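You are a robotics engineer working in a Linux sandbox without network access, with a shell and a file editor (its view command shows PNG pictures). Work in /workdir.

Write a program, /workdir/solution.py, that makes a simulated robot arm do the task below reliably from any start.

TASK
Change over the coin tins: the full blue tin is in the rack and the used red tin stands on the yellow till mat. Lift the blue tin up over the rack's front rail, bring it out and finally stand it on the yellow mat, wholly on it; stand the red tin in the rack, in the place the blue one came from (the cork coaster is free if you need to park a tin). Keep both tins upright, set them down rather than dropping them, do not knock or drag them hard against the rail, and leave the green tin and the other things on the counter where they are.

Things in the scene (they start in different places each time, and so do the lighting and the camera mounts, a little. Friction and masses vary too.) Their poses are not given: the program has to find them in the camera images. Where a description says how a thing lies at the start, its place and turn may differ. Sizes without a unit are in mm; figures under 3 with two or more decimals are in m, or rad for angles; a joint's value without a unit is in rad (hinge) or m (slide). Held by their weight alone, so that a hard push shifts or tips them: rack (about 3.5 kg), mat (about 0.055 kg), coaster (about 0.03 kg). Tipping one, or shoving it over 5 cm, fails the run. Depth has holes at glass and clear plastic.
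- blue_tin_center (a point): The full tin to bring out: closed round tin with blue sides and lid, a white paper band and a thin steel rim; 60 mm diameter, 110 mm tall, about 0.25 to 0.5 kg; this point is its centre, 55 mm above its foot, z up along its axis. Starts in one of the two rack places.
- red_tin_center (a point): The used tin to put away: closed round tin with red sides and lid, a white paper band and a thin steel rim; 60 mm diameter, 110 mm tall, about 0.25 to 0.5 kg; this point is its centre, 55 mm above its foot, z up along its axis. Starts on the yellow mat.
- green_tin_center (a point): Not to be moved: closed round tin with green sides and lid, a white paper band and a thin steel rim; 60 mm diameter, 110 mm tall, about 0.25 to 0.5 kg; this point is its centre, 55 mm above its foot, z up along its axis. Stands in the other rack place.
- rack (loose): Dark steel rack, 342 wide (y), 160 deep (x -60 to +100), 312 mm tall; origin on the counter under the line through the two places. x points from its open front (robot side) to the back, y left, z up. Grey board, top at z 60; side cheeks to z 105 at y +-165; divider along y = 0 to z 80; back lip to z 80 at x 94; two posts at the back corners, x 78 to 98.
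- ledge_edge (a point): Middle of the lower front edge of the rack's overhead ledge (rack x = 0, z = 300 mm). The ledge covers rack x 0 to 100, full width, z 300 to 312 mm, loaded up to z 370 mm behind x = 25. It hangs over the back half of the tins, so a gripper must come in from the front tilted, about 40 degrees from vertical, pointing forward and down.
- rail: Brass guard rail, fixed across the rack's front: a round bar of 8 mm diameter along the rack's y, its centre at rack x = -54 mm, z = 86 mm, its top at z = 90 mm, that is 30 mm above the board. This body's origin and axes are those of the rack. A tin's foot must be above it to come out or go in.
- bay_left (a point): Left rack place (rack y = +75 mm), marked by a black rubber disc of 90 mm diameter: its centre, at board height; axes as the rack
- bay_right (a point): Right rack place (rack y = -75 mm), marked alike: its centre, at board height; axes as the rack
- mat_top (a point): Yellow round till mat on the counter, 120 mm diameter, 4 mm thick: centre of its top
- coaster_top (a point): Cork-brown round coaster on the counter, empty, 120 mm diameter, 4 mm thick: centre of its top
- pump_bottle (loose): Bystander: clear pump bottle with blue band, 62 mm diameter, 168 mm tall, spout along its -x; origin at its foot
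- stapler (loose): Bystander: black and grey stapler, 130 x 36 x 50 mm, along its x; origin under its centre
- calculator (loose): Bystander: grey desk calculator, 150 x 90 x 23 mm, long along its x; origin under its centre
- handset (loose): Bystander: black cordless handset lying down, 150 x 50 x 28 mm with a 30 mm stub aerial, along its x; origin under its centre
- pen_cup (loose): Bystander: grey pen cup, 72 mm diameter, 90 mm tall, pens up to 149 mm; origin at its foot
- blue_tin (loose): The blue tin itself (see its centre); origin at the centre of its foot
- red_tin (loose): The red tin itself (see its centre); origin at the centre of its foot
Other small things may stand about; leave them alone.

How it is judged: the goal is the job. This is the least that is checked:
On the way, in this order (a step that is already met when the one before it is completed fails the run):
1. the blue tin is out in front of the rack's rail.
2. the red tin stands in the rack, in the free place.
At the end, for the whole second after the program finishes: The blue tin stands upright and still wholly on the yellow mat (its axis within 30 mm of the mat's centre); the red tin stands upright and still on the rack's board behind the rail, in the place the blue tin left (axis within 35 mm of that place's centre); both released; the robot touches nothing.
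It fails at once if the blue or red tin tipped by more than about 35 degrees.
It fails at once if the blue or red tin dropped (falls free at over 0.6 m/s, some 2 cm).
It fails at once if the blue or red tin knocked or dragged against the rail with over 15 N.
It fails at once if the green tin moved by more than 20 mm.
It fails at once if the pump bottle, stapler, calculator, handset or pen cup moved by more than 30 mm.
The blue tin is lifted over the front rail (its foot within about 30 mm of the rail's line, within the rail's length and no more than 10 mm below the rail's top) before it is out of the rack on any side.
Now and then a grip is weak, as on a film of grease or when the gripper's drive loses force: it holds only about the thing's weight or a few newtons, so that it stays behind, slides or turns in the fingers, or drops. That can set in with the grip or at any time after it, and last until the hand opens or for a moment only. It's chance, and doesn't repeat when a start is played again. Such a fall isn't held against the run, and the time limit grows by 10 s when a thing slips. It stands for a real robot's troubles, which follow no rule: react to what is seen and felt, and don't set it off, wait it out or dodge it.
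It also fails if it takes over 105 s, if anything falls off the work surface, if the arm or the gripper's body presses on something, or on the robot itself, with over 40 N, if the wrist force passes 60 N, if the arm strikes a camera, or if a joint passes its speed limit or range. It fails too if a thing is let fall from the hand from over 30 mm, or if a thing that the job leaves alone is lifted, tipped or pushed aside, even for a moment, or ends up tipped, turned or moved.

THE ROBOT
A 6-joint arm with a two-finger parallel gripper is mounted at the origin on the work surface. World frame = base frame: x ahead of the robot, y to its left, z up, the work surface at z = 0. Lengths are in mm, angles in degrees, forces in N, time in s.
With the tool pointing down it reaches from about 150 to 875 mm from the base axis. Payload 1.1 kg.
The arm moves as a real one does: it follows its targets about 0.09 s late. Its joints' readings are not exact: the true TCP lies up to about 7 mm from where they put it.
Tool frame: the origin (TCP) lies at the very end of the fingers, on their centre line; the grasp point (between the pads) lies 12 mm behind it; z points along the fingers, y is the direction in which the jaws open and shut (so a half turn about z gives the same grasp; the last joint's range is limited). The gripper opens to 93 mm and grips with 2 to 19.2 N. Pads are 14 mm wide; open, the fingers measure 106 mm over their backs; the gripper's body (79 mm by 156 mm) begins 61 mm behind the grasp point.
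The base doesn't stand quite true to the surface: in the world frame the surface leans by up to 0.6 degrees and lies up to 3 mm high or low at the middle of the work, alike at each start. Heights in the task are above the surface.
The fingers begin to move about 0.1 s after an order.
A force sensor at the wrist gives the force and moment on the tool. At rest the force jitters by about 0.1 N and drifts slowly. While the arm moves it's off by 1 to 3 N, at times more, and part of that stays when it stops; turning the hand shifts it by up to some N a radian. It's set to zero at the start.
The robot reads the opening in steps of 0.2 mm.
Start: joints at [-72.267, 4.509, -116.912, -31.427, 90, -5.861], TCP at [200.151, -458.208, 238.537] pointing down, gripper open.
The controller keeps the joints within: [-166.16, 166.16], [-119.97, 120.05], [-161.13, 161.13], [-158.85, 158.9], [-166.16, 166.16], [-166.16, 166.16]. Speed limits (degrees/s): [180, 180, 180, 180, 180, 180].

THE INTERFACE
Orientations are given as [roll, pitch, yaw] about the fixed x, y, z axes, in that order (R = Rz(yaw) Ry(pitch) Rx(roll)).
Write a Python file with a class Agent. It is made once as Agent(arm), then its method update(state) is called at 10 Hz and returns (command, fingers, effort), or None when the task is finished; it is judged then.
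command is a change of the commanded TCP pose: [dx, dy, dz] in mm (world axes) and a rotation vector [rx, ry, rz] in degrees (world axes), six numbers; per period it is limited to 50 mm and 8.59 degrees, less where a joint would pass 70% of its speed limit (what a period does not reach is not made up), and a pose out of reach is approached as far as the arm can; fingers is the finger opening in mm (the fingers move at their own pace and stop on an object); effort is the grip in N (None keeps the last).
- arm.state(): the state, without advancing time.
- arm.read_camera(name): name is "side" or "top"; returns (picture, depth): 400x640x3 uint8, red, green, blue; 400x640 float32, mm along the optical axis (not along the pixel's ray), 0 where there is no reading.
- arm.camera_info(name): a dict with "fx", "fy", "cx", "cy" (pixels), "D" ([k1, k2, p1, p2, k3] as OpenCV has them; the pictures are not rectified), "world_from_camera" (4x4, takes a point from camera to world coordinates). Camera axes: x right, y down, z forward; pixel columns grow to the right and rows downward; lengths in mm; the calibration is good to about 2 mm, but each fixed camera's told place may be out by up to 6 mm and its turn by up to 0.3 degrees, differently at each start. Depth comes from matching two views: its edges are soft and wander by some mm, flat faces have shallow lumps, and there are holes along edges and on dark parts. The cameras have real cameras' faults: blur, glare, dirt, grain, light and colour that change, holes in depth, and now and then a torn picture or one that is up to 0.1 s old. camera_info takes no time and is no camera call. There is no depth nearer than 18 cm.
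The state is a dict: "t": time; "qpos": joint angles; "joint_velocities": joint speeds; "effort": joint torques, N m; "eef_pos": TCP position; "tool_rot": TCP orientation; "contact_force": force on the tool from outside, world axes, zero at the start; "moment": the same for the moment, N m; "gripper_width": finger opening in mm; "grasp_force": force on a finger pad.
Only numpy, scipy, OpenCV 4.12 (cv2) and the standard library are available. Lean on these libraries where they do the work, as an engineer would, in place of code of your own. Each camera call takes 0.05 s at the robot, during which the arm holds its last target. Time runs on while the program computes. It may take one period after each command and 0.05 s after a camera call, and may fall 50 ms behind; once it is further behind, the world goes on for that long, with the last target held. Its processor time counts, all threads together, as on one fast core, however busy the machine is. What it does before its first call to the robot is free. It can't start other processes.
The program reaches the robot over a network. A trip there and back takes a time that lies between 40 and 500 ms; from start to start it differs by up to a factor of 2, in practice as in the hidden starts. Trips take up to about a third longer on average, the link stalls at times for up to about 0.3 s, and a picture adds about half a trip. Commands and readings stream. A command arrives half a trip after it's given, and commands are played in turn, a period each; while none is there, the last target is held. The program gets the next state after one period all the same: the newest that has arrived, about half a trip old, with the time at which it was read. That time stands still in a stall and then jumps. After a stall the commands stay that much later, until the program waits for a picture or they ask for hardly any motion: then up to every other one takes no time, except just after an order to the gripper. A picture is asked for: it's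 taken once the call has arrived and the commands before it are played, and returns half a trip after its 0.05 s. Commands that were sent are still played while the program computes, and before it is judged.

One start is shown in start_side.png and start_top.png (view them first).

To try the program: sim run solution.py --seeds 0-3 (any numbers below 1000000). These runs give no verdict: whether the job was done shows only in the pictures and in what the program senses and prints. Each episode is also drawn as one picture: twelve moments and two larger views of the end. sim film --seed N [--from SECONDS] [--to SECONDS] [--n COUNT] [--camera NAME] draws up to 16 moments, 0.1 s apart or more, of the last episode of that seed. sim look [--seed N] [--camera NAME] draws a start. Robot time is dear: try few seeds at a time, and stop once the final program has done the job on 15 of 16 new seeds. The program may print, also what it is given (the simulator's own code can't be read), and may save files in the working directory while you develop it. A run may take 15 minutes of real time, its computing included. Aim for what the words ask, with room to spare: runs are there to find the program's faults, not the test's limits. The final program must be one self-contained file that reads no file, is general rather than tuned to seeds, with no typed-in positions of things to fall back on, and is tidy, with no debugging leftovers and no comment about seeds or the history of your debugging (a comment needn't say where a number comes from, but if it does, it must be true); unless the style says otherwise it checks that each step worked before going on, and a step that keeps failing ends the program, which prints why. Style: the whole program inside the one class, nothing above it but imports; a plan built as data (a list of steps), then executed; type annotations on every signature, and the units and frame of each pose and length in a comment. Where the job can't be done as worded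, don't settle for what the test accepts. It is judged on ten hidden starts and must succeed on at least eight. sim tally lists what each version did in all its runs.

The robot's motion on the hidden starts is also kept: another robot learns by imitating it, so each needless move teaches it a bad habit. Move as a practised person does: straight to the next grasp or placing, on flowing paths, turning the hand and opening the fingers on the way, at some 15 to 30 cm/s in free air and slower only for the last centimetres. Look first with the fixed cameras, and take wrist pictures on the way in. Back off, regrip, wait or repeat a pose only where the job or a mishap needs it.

View /workdir/start_side.png

View /workdir/start_top.png

```bash
cd /workdir; ls -la; sim --help; sim run --help; sim film --help; sim look --help; nproc; python3 -c "import numpy,scipy,cv2;print(numpy.__version__,scipy.__version__)"; python3 -c "import matplotlib"
```

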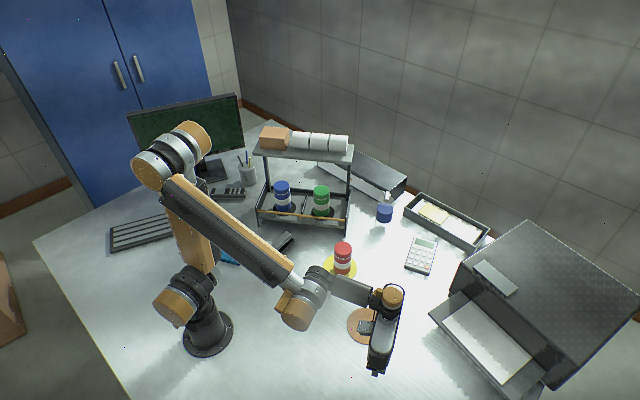

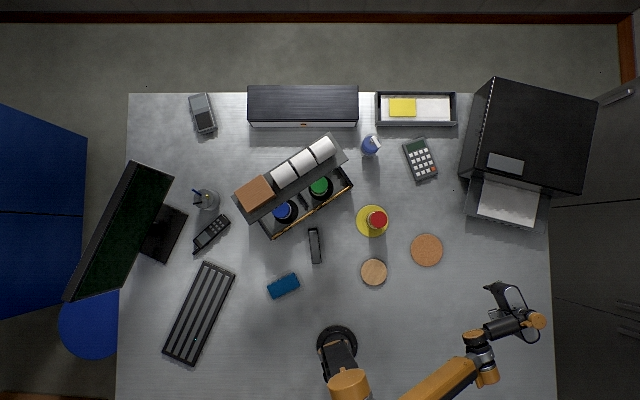

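```text
total 760
drwxr-xr-x  3 agent agent   4096 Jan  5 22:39 .
drwxr-xr-x 23 root  root    4096 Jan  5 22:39 ..
drwxr-xr-x  2 agent agent   4096 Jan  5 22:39 pics
-rw-r--r--  1 agent agent 378123 Jan  1  1970 start_side.png
-rw-r--r--  1 agent agent 382196 Jan  1  1970 start_top.png
usage: sim [-h] {run,look,film,tally} ...

positional arguments:
  {run,look,film,tally}

options:
  -h, --help            show this help message and exit
usage: sim run [-h] [--seeds SEEDS] [--film] program

positional arguments:
  program

options:
  -h, --help     show this help message and exit
  --seeds SEEDS
  --film
usage: sim film [-h] [--seed SEED] [--from START] [--to STOP] [--n N]
                [--camera CAMERA]

options:
  -h, --help       show this help message and exit
  --seed SEED
  --from START
  --to STOP
  --n N
  --camera CAMERA
usage: sim look [-h] [--seed SEED] [--camera CAMERA]

options:
  -h, --help       show this help message and exit
  --seed SEED
  --camera CAMERA
4
2.3.5 1.16.1
Traceback (most recent call last):
  File "<string>", line 1, in <module>
    import matplotlib
ModuleNotFoundError: No module named 'matplotlib'
```

```bash
cd /workdir; mkdir -p data; cat > cap.py <<'E'
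import numpy as np, pickle, os, time
class Agent:
    def __init__(s, arm):
        s.arm=arm
    def update(s, st):
        d={'state':st}
        for c in ('top','side'):
            d[c]=[s.arm.read_camera(c) for _ in range(3)]
            d[c+'_info']=s.arm.camera_info(c)
        n=len(os.listdir('/workdir/data'))
        pickle.dump(d,open(f'/workdir/data/c{n}_{time.time_ns()}.pkl','wb'))
        print(n,st,s.arm.state()['t']); print(d['top_info'],d['side_info'])
        return None
E
sim run cap.py --seeds 0; ls data pics
```

```text
seed 0: ran (2.53 s)
  peaks (forces smoothed over 0.04 s; joint_speed as a share of its limit): {'wrist_N': 0.04, 'joint_speed': 0.0}
  printed:
    0 {'t': 0.0, 'qpos': array([ -72.26749252,    4.5201296 , -116.98053152,  -31.37643758,
             90.00027454,   -5.86175522]), 'joint_velocities': array([ 0.0823252 , -0.2840867 , -0.13238043, -0.1144225 , -0.17961819,
           -0.0149725 ]), 'effort': array([ 7.84611326e-02, -1.23176962e+01,  8.53720229e+00, -1.70944767e+00,
           -9.95599660e-03,  1.77423703e-02]), 'eef_pos': array([ 199.95038443, -457.58917323,  237.75502227]), 'tool_rot': array([-1.79987040e+02,  1.23545969e-01, -6.64057236e+01]), 'contact_force': array([0., 0., 0.]), 'moment': array([-8.44786072e-05, -1.18864099e-03,  7.19021298e-04]), 'grasp_force': 0.0, 'gripper_width': 93.02400000000002} 1.1917
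    {'fx': 360.09444444444443, 'fy': 359.6388888888889, 'cx': 323.3777777777778, 'cy': 199.73888888888888, 'D': array([-0.0562 ,  0.06441,  0.0006 ,  0.00081, -0.02084]), 'world_from_camera': array([[ 1.10488974e-02, -9.93350126e-01,  1.14601262e-01,
             3.93012809e+02],
           [-9.99932539e-01, -1.13867102e-02, -2.29349954e-03,
             3.82704593e+01],
           [ 3.58317942e-03, -1.14568191e-01, -9.93408924e-01,
             1.33127408e+03],
           [ 0.00000000e+00,  0.00000000e+00,  0.00000000e+00,
             1.00000000e+00]])} {'fx': 366.35, 'fy': 366.46, 'cx': 321.98, 'cy': 193.03, 'D': array([-0.0326 ,  0.03686, -0.00016, -0.00024, -0.01284]), 'world_from_camera': array([[ 6.80983038e-01, -5.15078531e-01,  5.20534542e-01,
            -1.46814305e+02],
           [-7.32233934e-01, -4.69452317e-01,  4.93404488e-01,
            -6.04126547e+02],
           [-9.77591182e-03, -7.17153142e-01, -6.96847044e-01,
             1.08055602e+03],
           [ 0.00000000e+00,  0.00000000e+00,  0.00000000e+00,
             1.00000000e+00]])}
1 run
data:
c0_1799215072591524347.pkl

pics:
```

```bash
cd /workdir; sim run cap.py --seeds 1-11 | grep seed; ls data; cat > v.py <<'E'
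import pickle,glob,cv2,numpy as np
def load(i): return pickle.load(open(glob.glob(f'data/c{i}_*')[0],'rb'))
if __name__=='__main__':
  for c in ('top','side'):
    ims=[load(i)[c][0][0][60:360,130:530,::-1] for i in range(12)]
    cv2.imwrite(f'pics/all_{c}.png',np.vstack([np.hstack(ims[k*4:k*4+4]) for k in range(3)]))
  d=load(0)
  rows=[]
  for c in ('top','side'):
    im,z=d[c][0]
    z=z[110:330,200:460];im=im[110:330,200:460,::-1]
    lo,hi=np.percentile(z[z>0],[2,90])
    zc=cv2.applyColorMap(np.clip((z-lo)/(hi-lo)*255,0,255).astype('uint8'),cv2.COLORMAP_TURBO);zc[z==0]=0
    rows.append(cv2.resize(np.hstack([im,zc]),None,fx=3,fy=3,interpolation=cv2.INTER_CUBIC))
  cv2.imwrite('pics/z.png',np.vstack(rows))
E
python3 v.py
```

View /workdir/pics/all_top.png

View /workdir/pics/all_side.png

View /workdir/pics/z.png

```text
seed 1: ran (2.68 s)
seed 2: ran (2.54 s)
seed 3: ran (2.98 s)
seed 4: ran (2.78 s)
seed 5: ran (2.88 s)
seed 6: ran (3.2 s)
seed 7: ran (3.18 s)
seed 8: ran (2.49 s)
seed 9: ran (2.47 s)
seed 10: ran (3.1 s)
seed 11: ran (3.14 s)
c0_1799215072591524347.pkl
c10_1799215161206868582.pkl
c11_1799215161244227821.pkl
c1_1799215139525211344.pkl
c2_1799215139691190926.pkl
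c3_1799215139773348029.pkl
c4_1799215139966597489.pkl
c5_1799215150526327542.pkl
c6_1799215150760865328.pkl
c7_1799215150817653218.pkl
c8_1799215151440106436.pkl
c9_1799215161032494454.pkl
```

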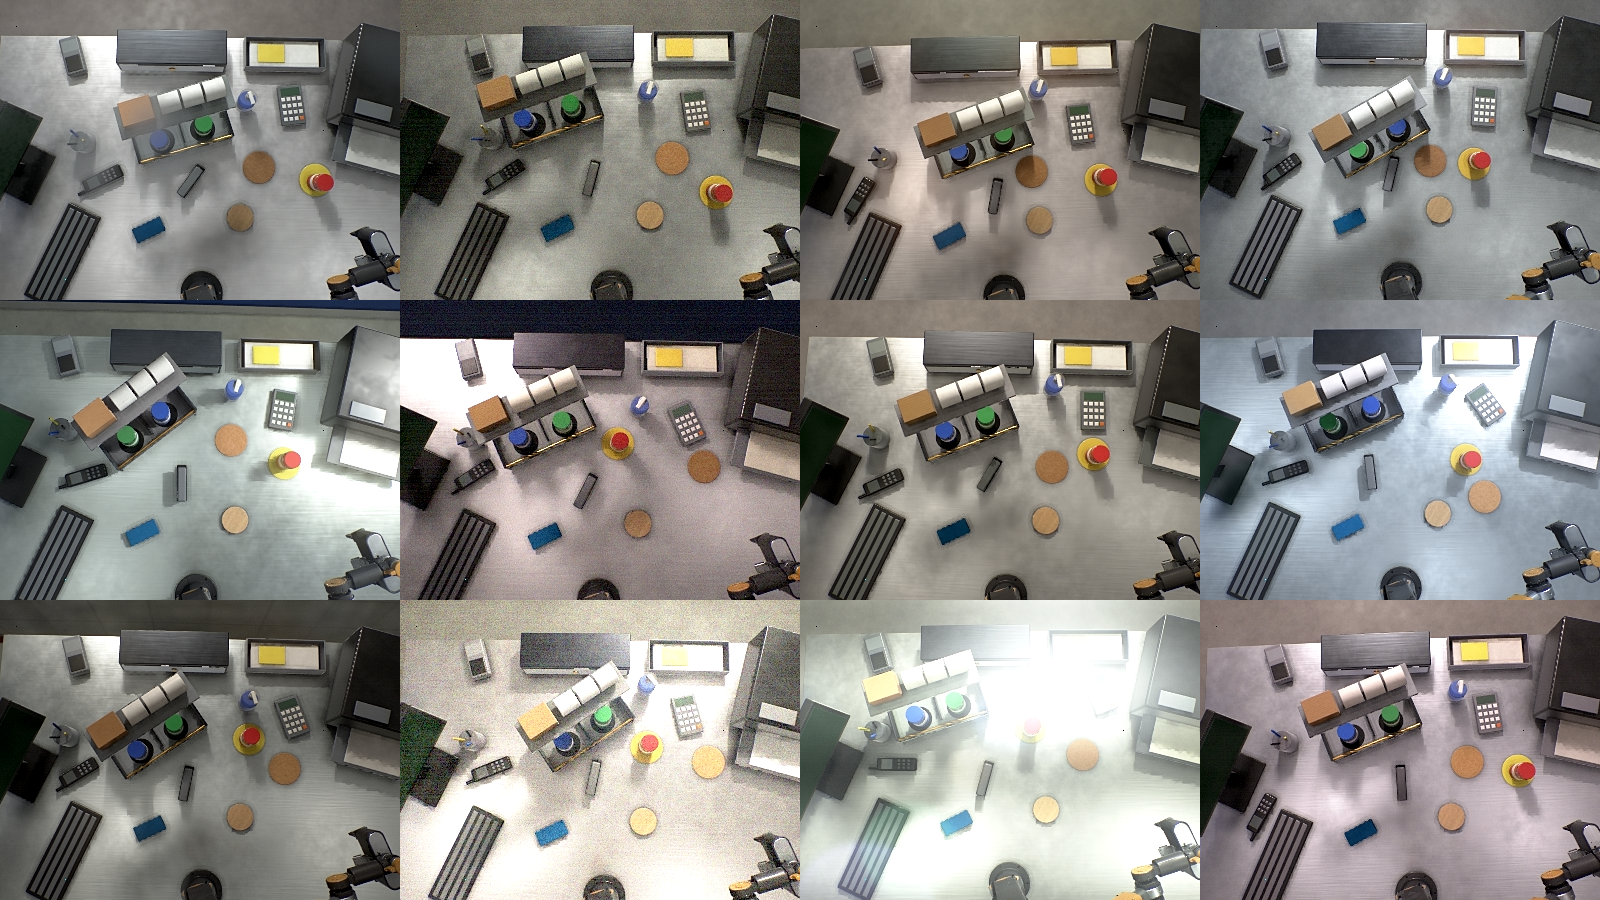

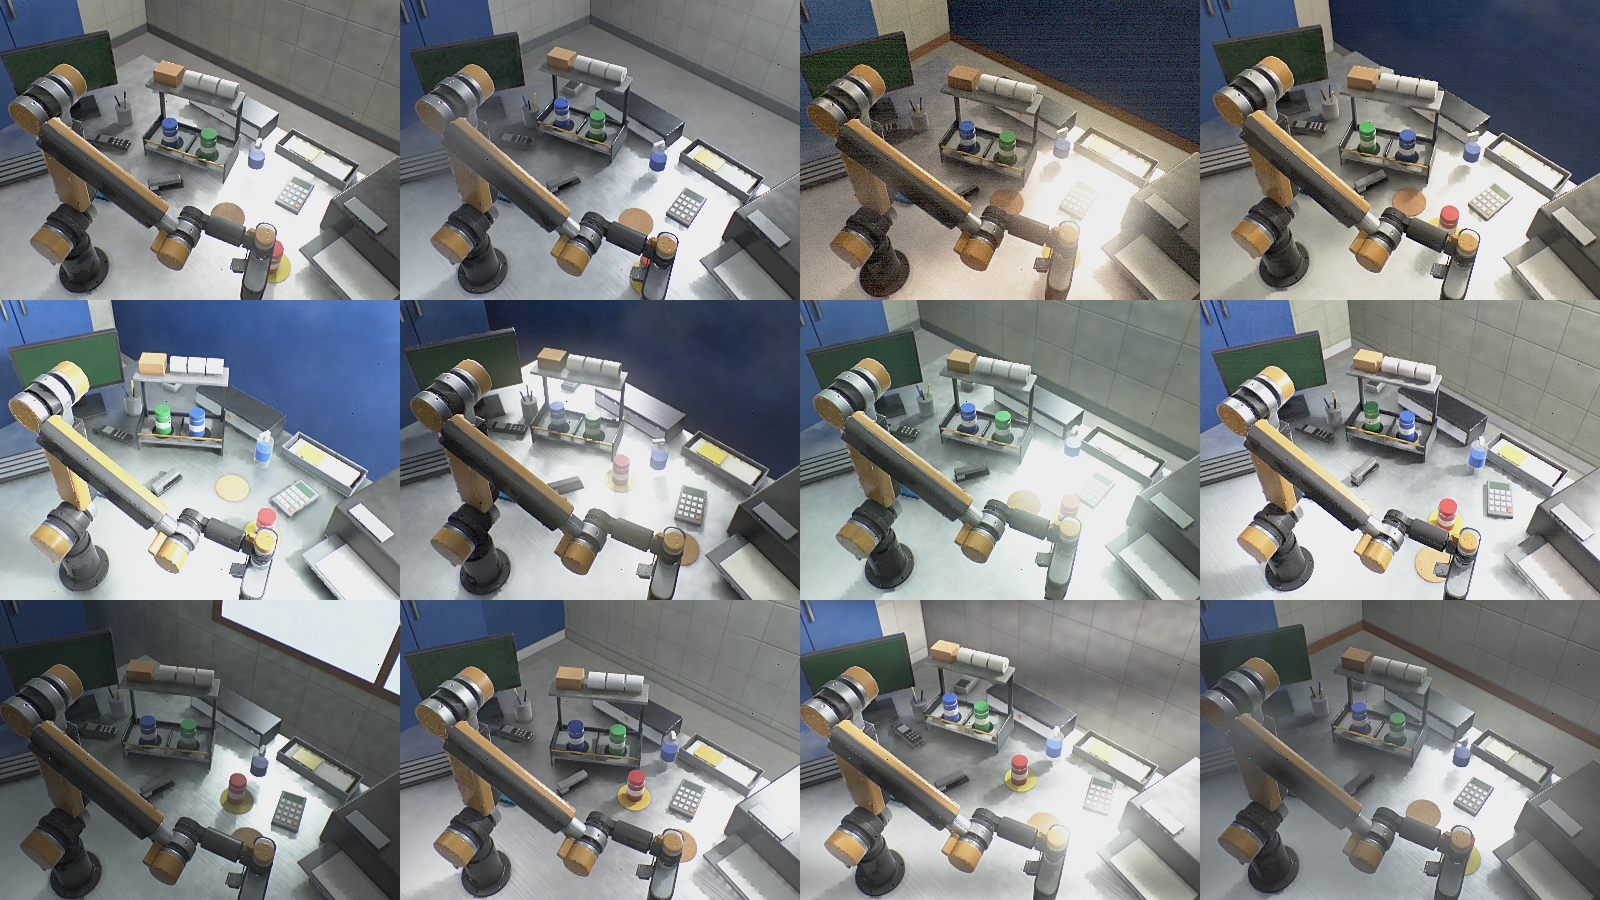

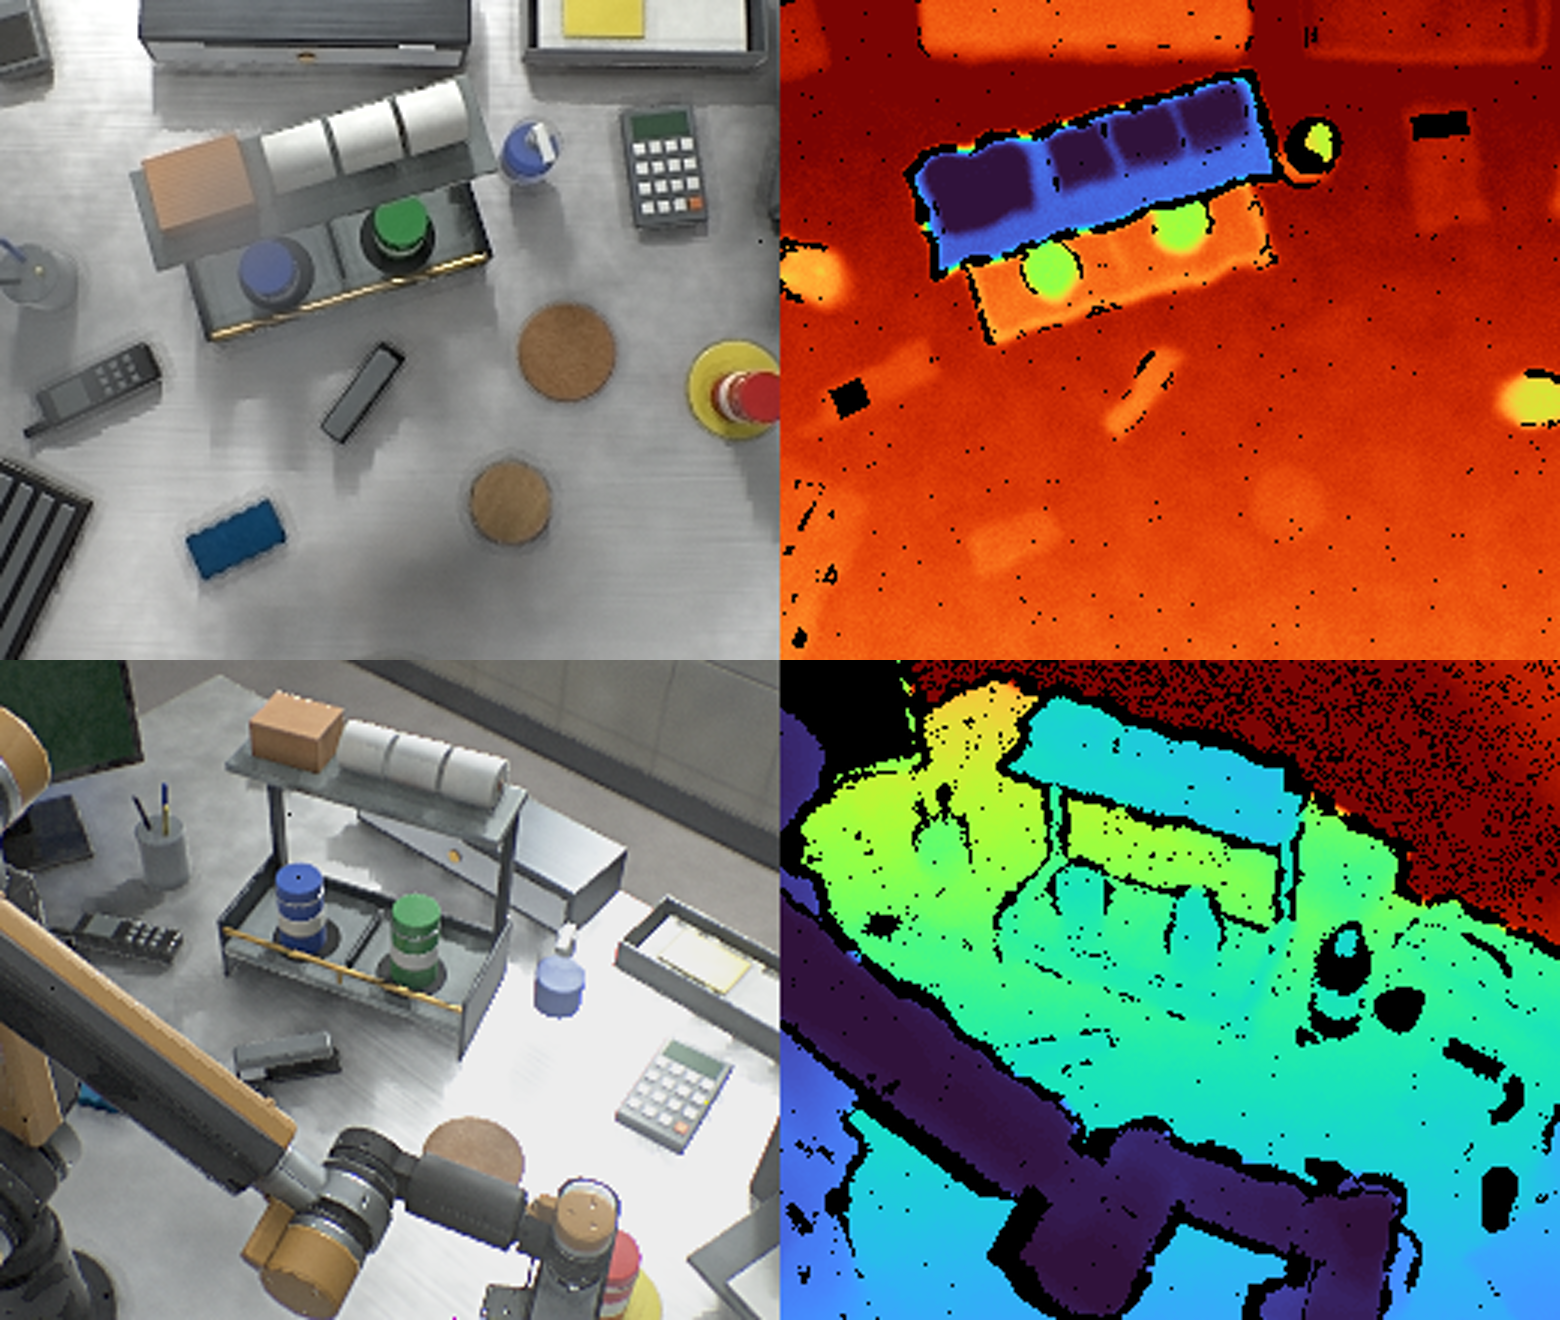

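```bash
cd /workdir; cat > p.py <<'E'
from v import *
np.set_printoptions(precision=2,suppress=True,linewidth=200)
def cloud(z,I):
    K=np.array([[I['fx'],0,I['cx']],[0,I['fy'],I['cy']],[0,0,1]])
    uv=np.stack(np.meshgrid(np.arange(640.),np.arange(400.)),-1)
    r=cv2.undistortPoints(uv.reshape(-1,1,2),K,I['D']).reshape(400,640,2)
    r=np.dstack([r,np.ones((400,640))]);T=I['world_from_camera']
    return (r*z[...,None])@T[:3,:3].T+T[:3,3]
if __name__=='__main__':
  out=[]
  for i in range(12):
    d=load(i)
    for c in('top','side'):
      im,z=d[c][0];P=cloud(z,d[c+'_info'])
      m=(z>0)&(abs(P[...,2])<25)&(np.hypot(P[...,0]-450,P[...,1])<450)
      Q=P[m];A=np.c_[Q[:,0]-450,Q[:,1],np.ones(len(Q))];k=np.ones(len(Q),bool)
      for t in(10,6,4,4,4):
        w=np.linalg.lstsq(A[k],Q[k,2],rcond=None)[0];k=abs(A@w-Q[:,2])<t
      H=P[...,2]-w[0]*(P[...,0]-450)-w[1]*P[...,1]-w[2]
      f=im.astype(float);s=''
      for ch,h in((2,170),(1,170),(0,114)):
        e=f[...,ch]-np.delete(f,ch,2).max(2)
        mm=((e>12)&(abs(H-h)<10)&(z>0)&(P[...,0]>200)).astype('uint8')
        n,l,st,_=cv2.connectedComponentsWithStats(mm)
        if n>1:
          j=1+st[1:,4].argmax();s+=f' {P[l==j].mean(0)[:2]} {np.median(H[l==j]):.1f} {st[j,4]}'
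      print(i,c[:3],np.degrees(w[:2]),round(w[2],1),round((A@w-Q[:,2])[k].std(),1),s, d[c+'_info']['world_from_camera'][:3,3])
      if i in(10,9,6):
        zc=cv2.applyColorMap(np.clip((H+10)/30*255,0,255).astype('uint8'),cv2.COLORMAP_TURBO);zc[z==0]=0
        out.append(np.hstack([im[60:360,150:550,::-1],d[c][2][0][60:360,150:550,::-1],np.clip(128+4*(f-f.mean(2,keepdims=True)),0,255).astype('uint8')[60:360,150:550,::-1],zc[60:360,150:550]]))
  cv2.imwrite('pics/z.png',np.vstack(out[1:]))
E
python3 p.py
```

View /workdir/pics/z.png

```text
0 top [-0.27 -0.25] 1.4 2.1  [529.32 146.26] 169.0 173 [578.13   2.87] 170.0 158 [ 392.53 -404.4 ] 110.2 157 [ 393.01   38.27 1331.27]
0 sid [-0.21  0.01] -5.6 2.1  [ 671.43 1374.79] 169.4 247 [575.82   2.13] 166.2 112 [ 392.14 -423.27] 112.8 64 [-146.81 -604.13 1080.56]
1 top [-0.05 -0.11] -2.5 2.1  [589.82 291.87] 167.8 149 [639.94 136.63] 169.5 187 [ 347.74 -361.32] 114.2 184 [ 390.15   30.22 1314.45]
1 sid [ 0.08 -0.11] 6.3 2.1  [ 528.11 1370.13] 170.3 460 [633.3  126.68] 165.9 70 [ 637.36 -456.74] 115.8 4 [-145.33 -595.77 1084.47]
2 top [-0.12 -0.14] -7.0 2.1  [501.57 138.39] 170.2 117 [557.07  -5.31] 167.2 86 [ 415.62 -358.82] 115.5 176 [ 409.08   29.79 1336.94]
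2 sid [-0.3  -0.17] -5.7 2.1  [ 703.67 1372.88] 170.8 235 [563.76 -11.68] 166.9 110 [ 589.99 -575.03] 111.0 10 [-153.81 -595.23 1074.47]
3 top [-0.23 -0.5 ] 5.4 2.1  [545.09  13.99] 169.0 122 [472.01 139.78] 169.4 115 [ 444.82 -270.32] 112.5 153 [ 419.14   26.83 1347.3 ]
3 sid [ 0.08 -0.44] -0.0 2.1  [1573.26  -22.81] 169.8 1167 [474.71 147.3 ] 165.0 96 [ 442.52 -274.66] 113.9 191 [-129.42 -593.65 1073.27]
4 top [-0.2   0.08] -6.8 2.1  [625.13 137.1 ] 167.7 173 [540.89 244.5 ] 170.2 142 [ 477.9  -310.08] 112.2 157 [ 392.33   58.88 1313.08]
4 sid [-0.12 -0.15] -8.6 2.2  [1445.46   70.87] 169.6 1474 [544.07 232.69] 167.6 94 [ 472.86 -324.89] 112.6 189 [-130.35 -606.71 1076.35]
5 top [-0.08 -0.4 ] -8.7 2.1  [1250.9   -31.79] 167.7 609 [602.83 131.3 ] 168.7 178 [551.09 -62.1 ] 113.7 179 [ 387.97   42.82 1311.34]
5 sid [ 0.02 -0.21] -2.6 2.1  [1254.6   -34.32] 170.1 1553 [596.07 145.31] 165.8 19 [547.26 -62.61] 112.4 130 [-145.32 -580.46 1067.01]
6 top [ 0.02 -0.33] -2.6 2.1  [558.48 214.95] 169.7 169 [609.59  79.26] 167.1 144 [ 501.71 -306.9 ] 111.9 184 [ 377.21   38.11 1321.68]
6 sid [-0.01 -0.19] 2.5 2.1  [ 526.55 1373.85] 170.2 383 [599.8   78.52] 165.4 75 [ 490.72 -307.35] 112.7 141 [-154.19 -610.08 1074.44]
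7 top [-0.15 -0.29] -6.3 2.1  [ 632.57 -550.85] 166.0 407 [582.09 241.92] 167.6 171 [ 459.79 -245.66] 112.3 192 [ 396.25   38.05 1344.62]
7 sid [ 0.   -0.12] -0.7 2.1  [ 531.4  1383.03] 169.4 464 [580.28 241.66] 164.9 65 [ 455.44 -249.04] 110.9 195 [-140.35 -607.08 1094.66]
8 top [-0.13 -0.39] 1.4 2.1  [489.22 224.38] 166.9 177 [576.11 104.85] 167.6 132 [ 548.34 -161.04] 110.4 133 [ 392.38   52.52 1347.46]
8 sid [-0.12 -0.4 ] -6.2 2.1  [ 519.49 1377.55] 170.1 497 [577.65  96.81] 167.0 98 [ 546.55 -171.59] 113.0 139 [-122.01 -586.42 1075.28]
9 top [-0.01 -0.32] -0.6 2.1  [541.55 151.6 ] 166.5 136 [624.26  21.76] 167.5 127 [ 544.03 -142.14] 111.7 178 [ 407.11   33.14 1330.06]
9 sid [-0.15 -0.03] -7.6 2.1  [ 525.83 1384.82] 169.7 463 [616.15  23.34] 167.7 103 [ 531.79 -145.48] 111.1 106 [-154.58 -583.2  1078.78]
10 top [-0.32 -0.17] -3.8 2.1  [588.12 315.27] 170.0 206 [638.29 186.1 ] 168.0 171 [549.01 -75.94] 111.9 61 [ 403.76   39.6  1347.35]
10 sid [ 0.04 -0.11] -0.2 2.1  [ 375.9  1383.51] 170.2 259 [643.26 188.51] 163.7 81 [564.   -80.34] 109.7 113 [-130.05 -618.02 1084.96]
11 top [-0.35  0.06] -1.8 2.1  [560.29 215.76] 170.2 175 [613.55  68.8 ] 170.2 157 [ 418.79 -375.41] 112.4 192 [ 388.73   31.25 1334.02]
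11 sid [-0.05 -0.13] 4.8 2.1  [ 528.59 1377.44] 169.3 468 [611.24  66.65] 167.2 87 [ 640.75 -448.82] 116.3 2 [-136.13 -580.89 1073.38]
```

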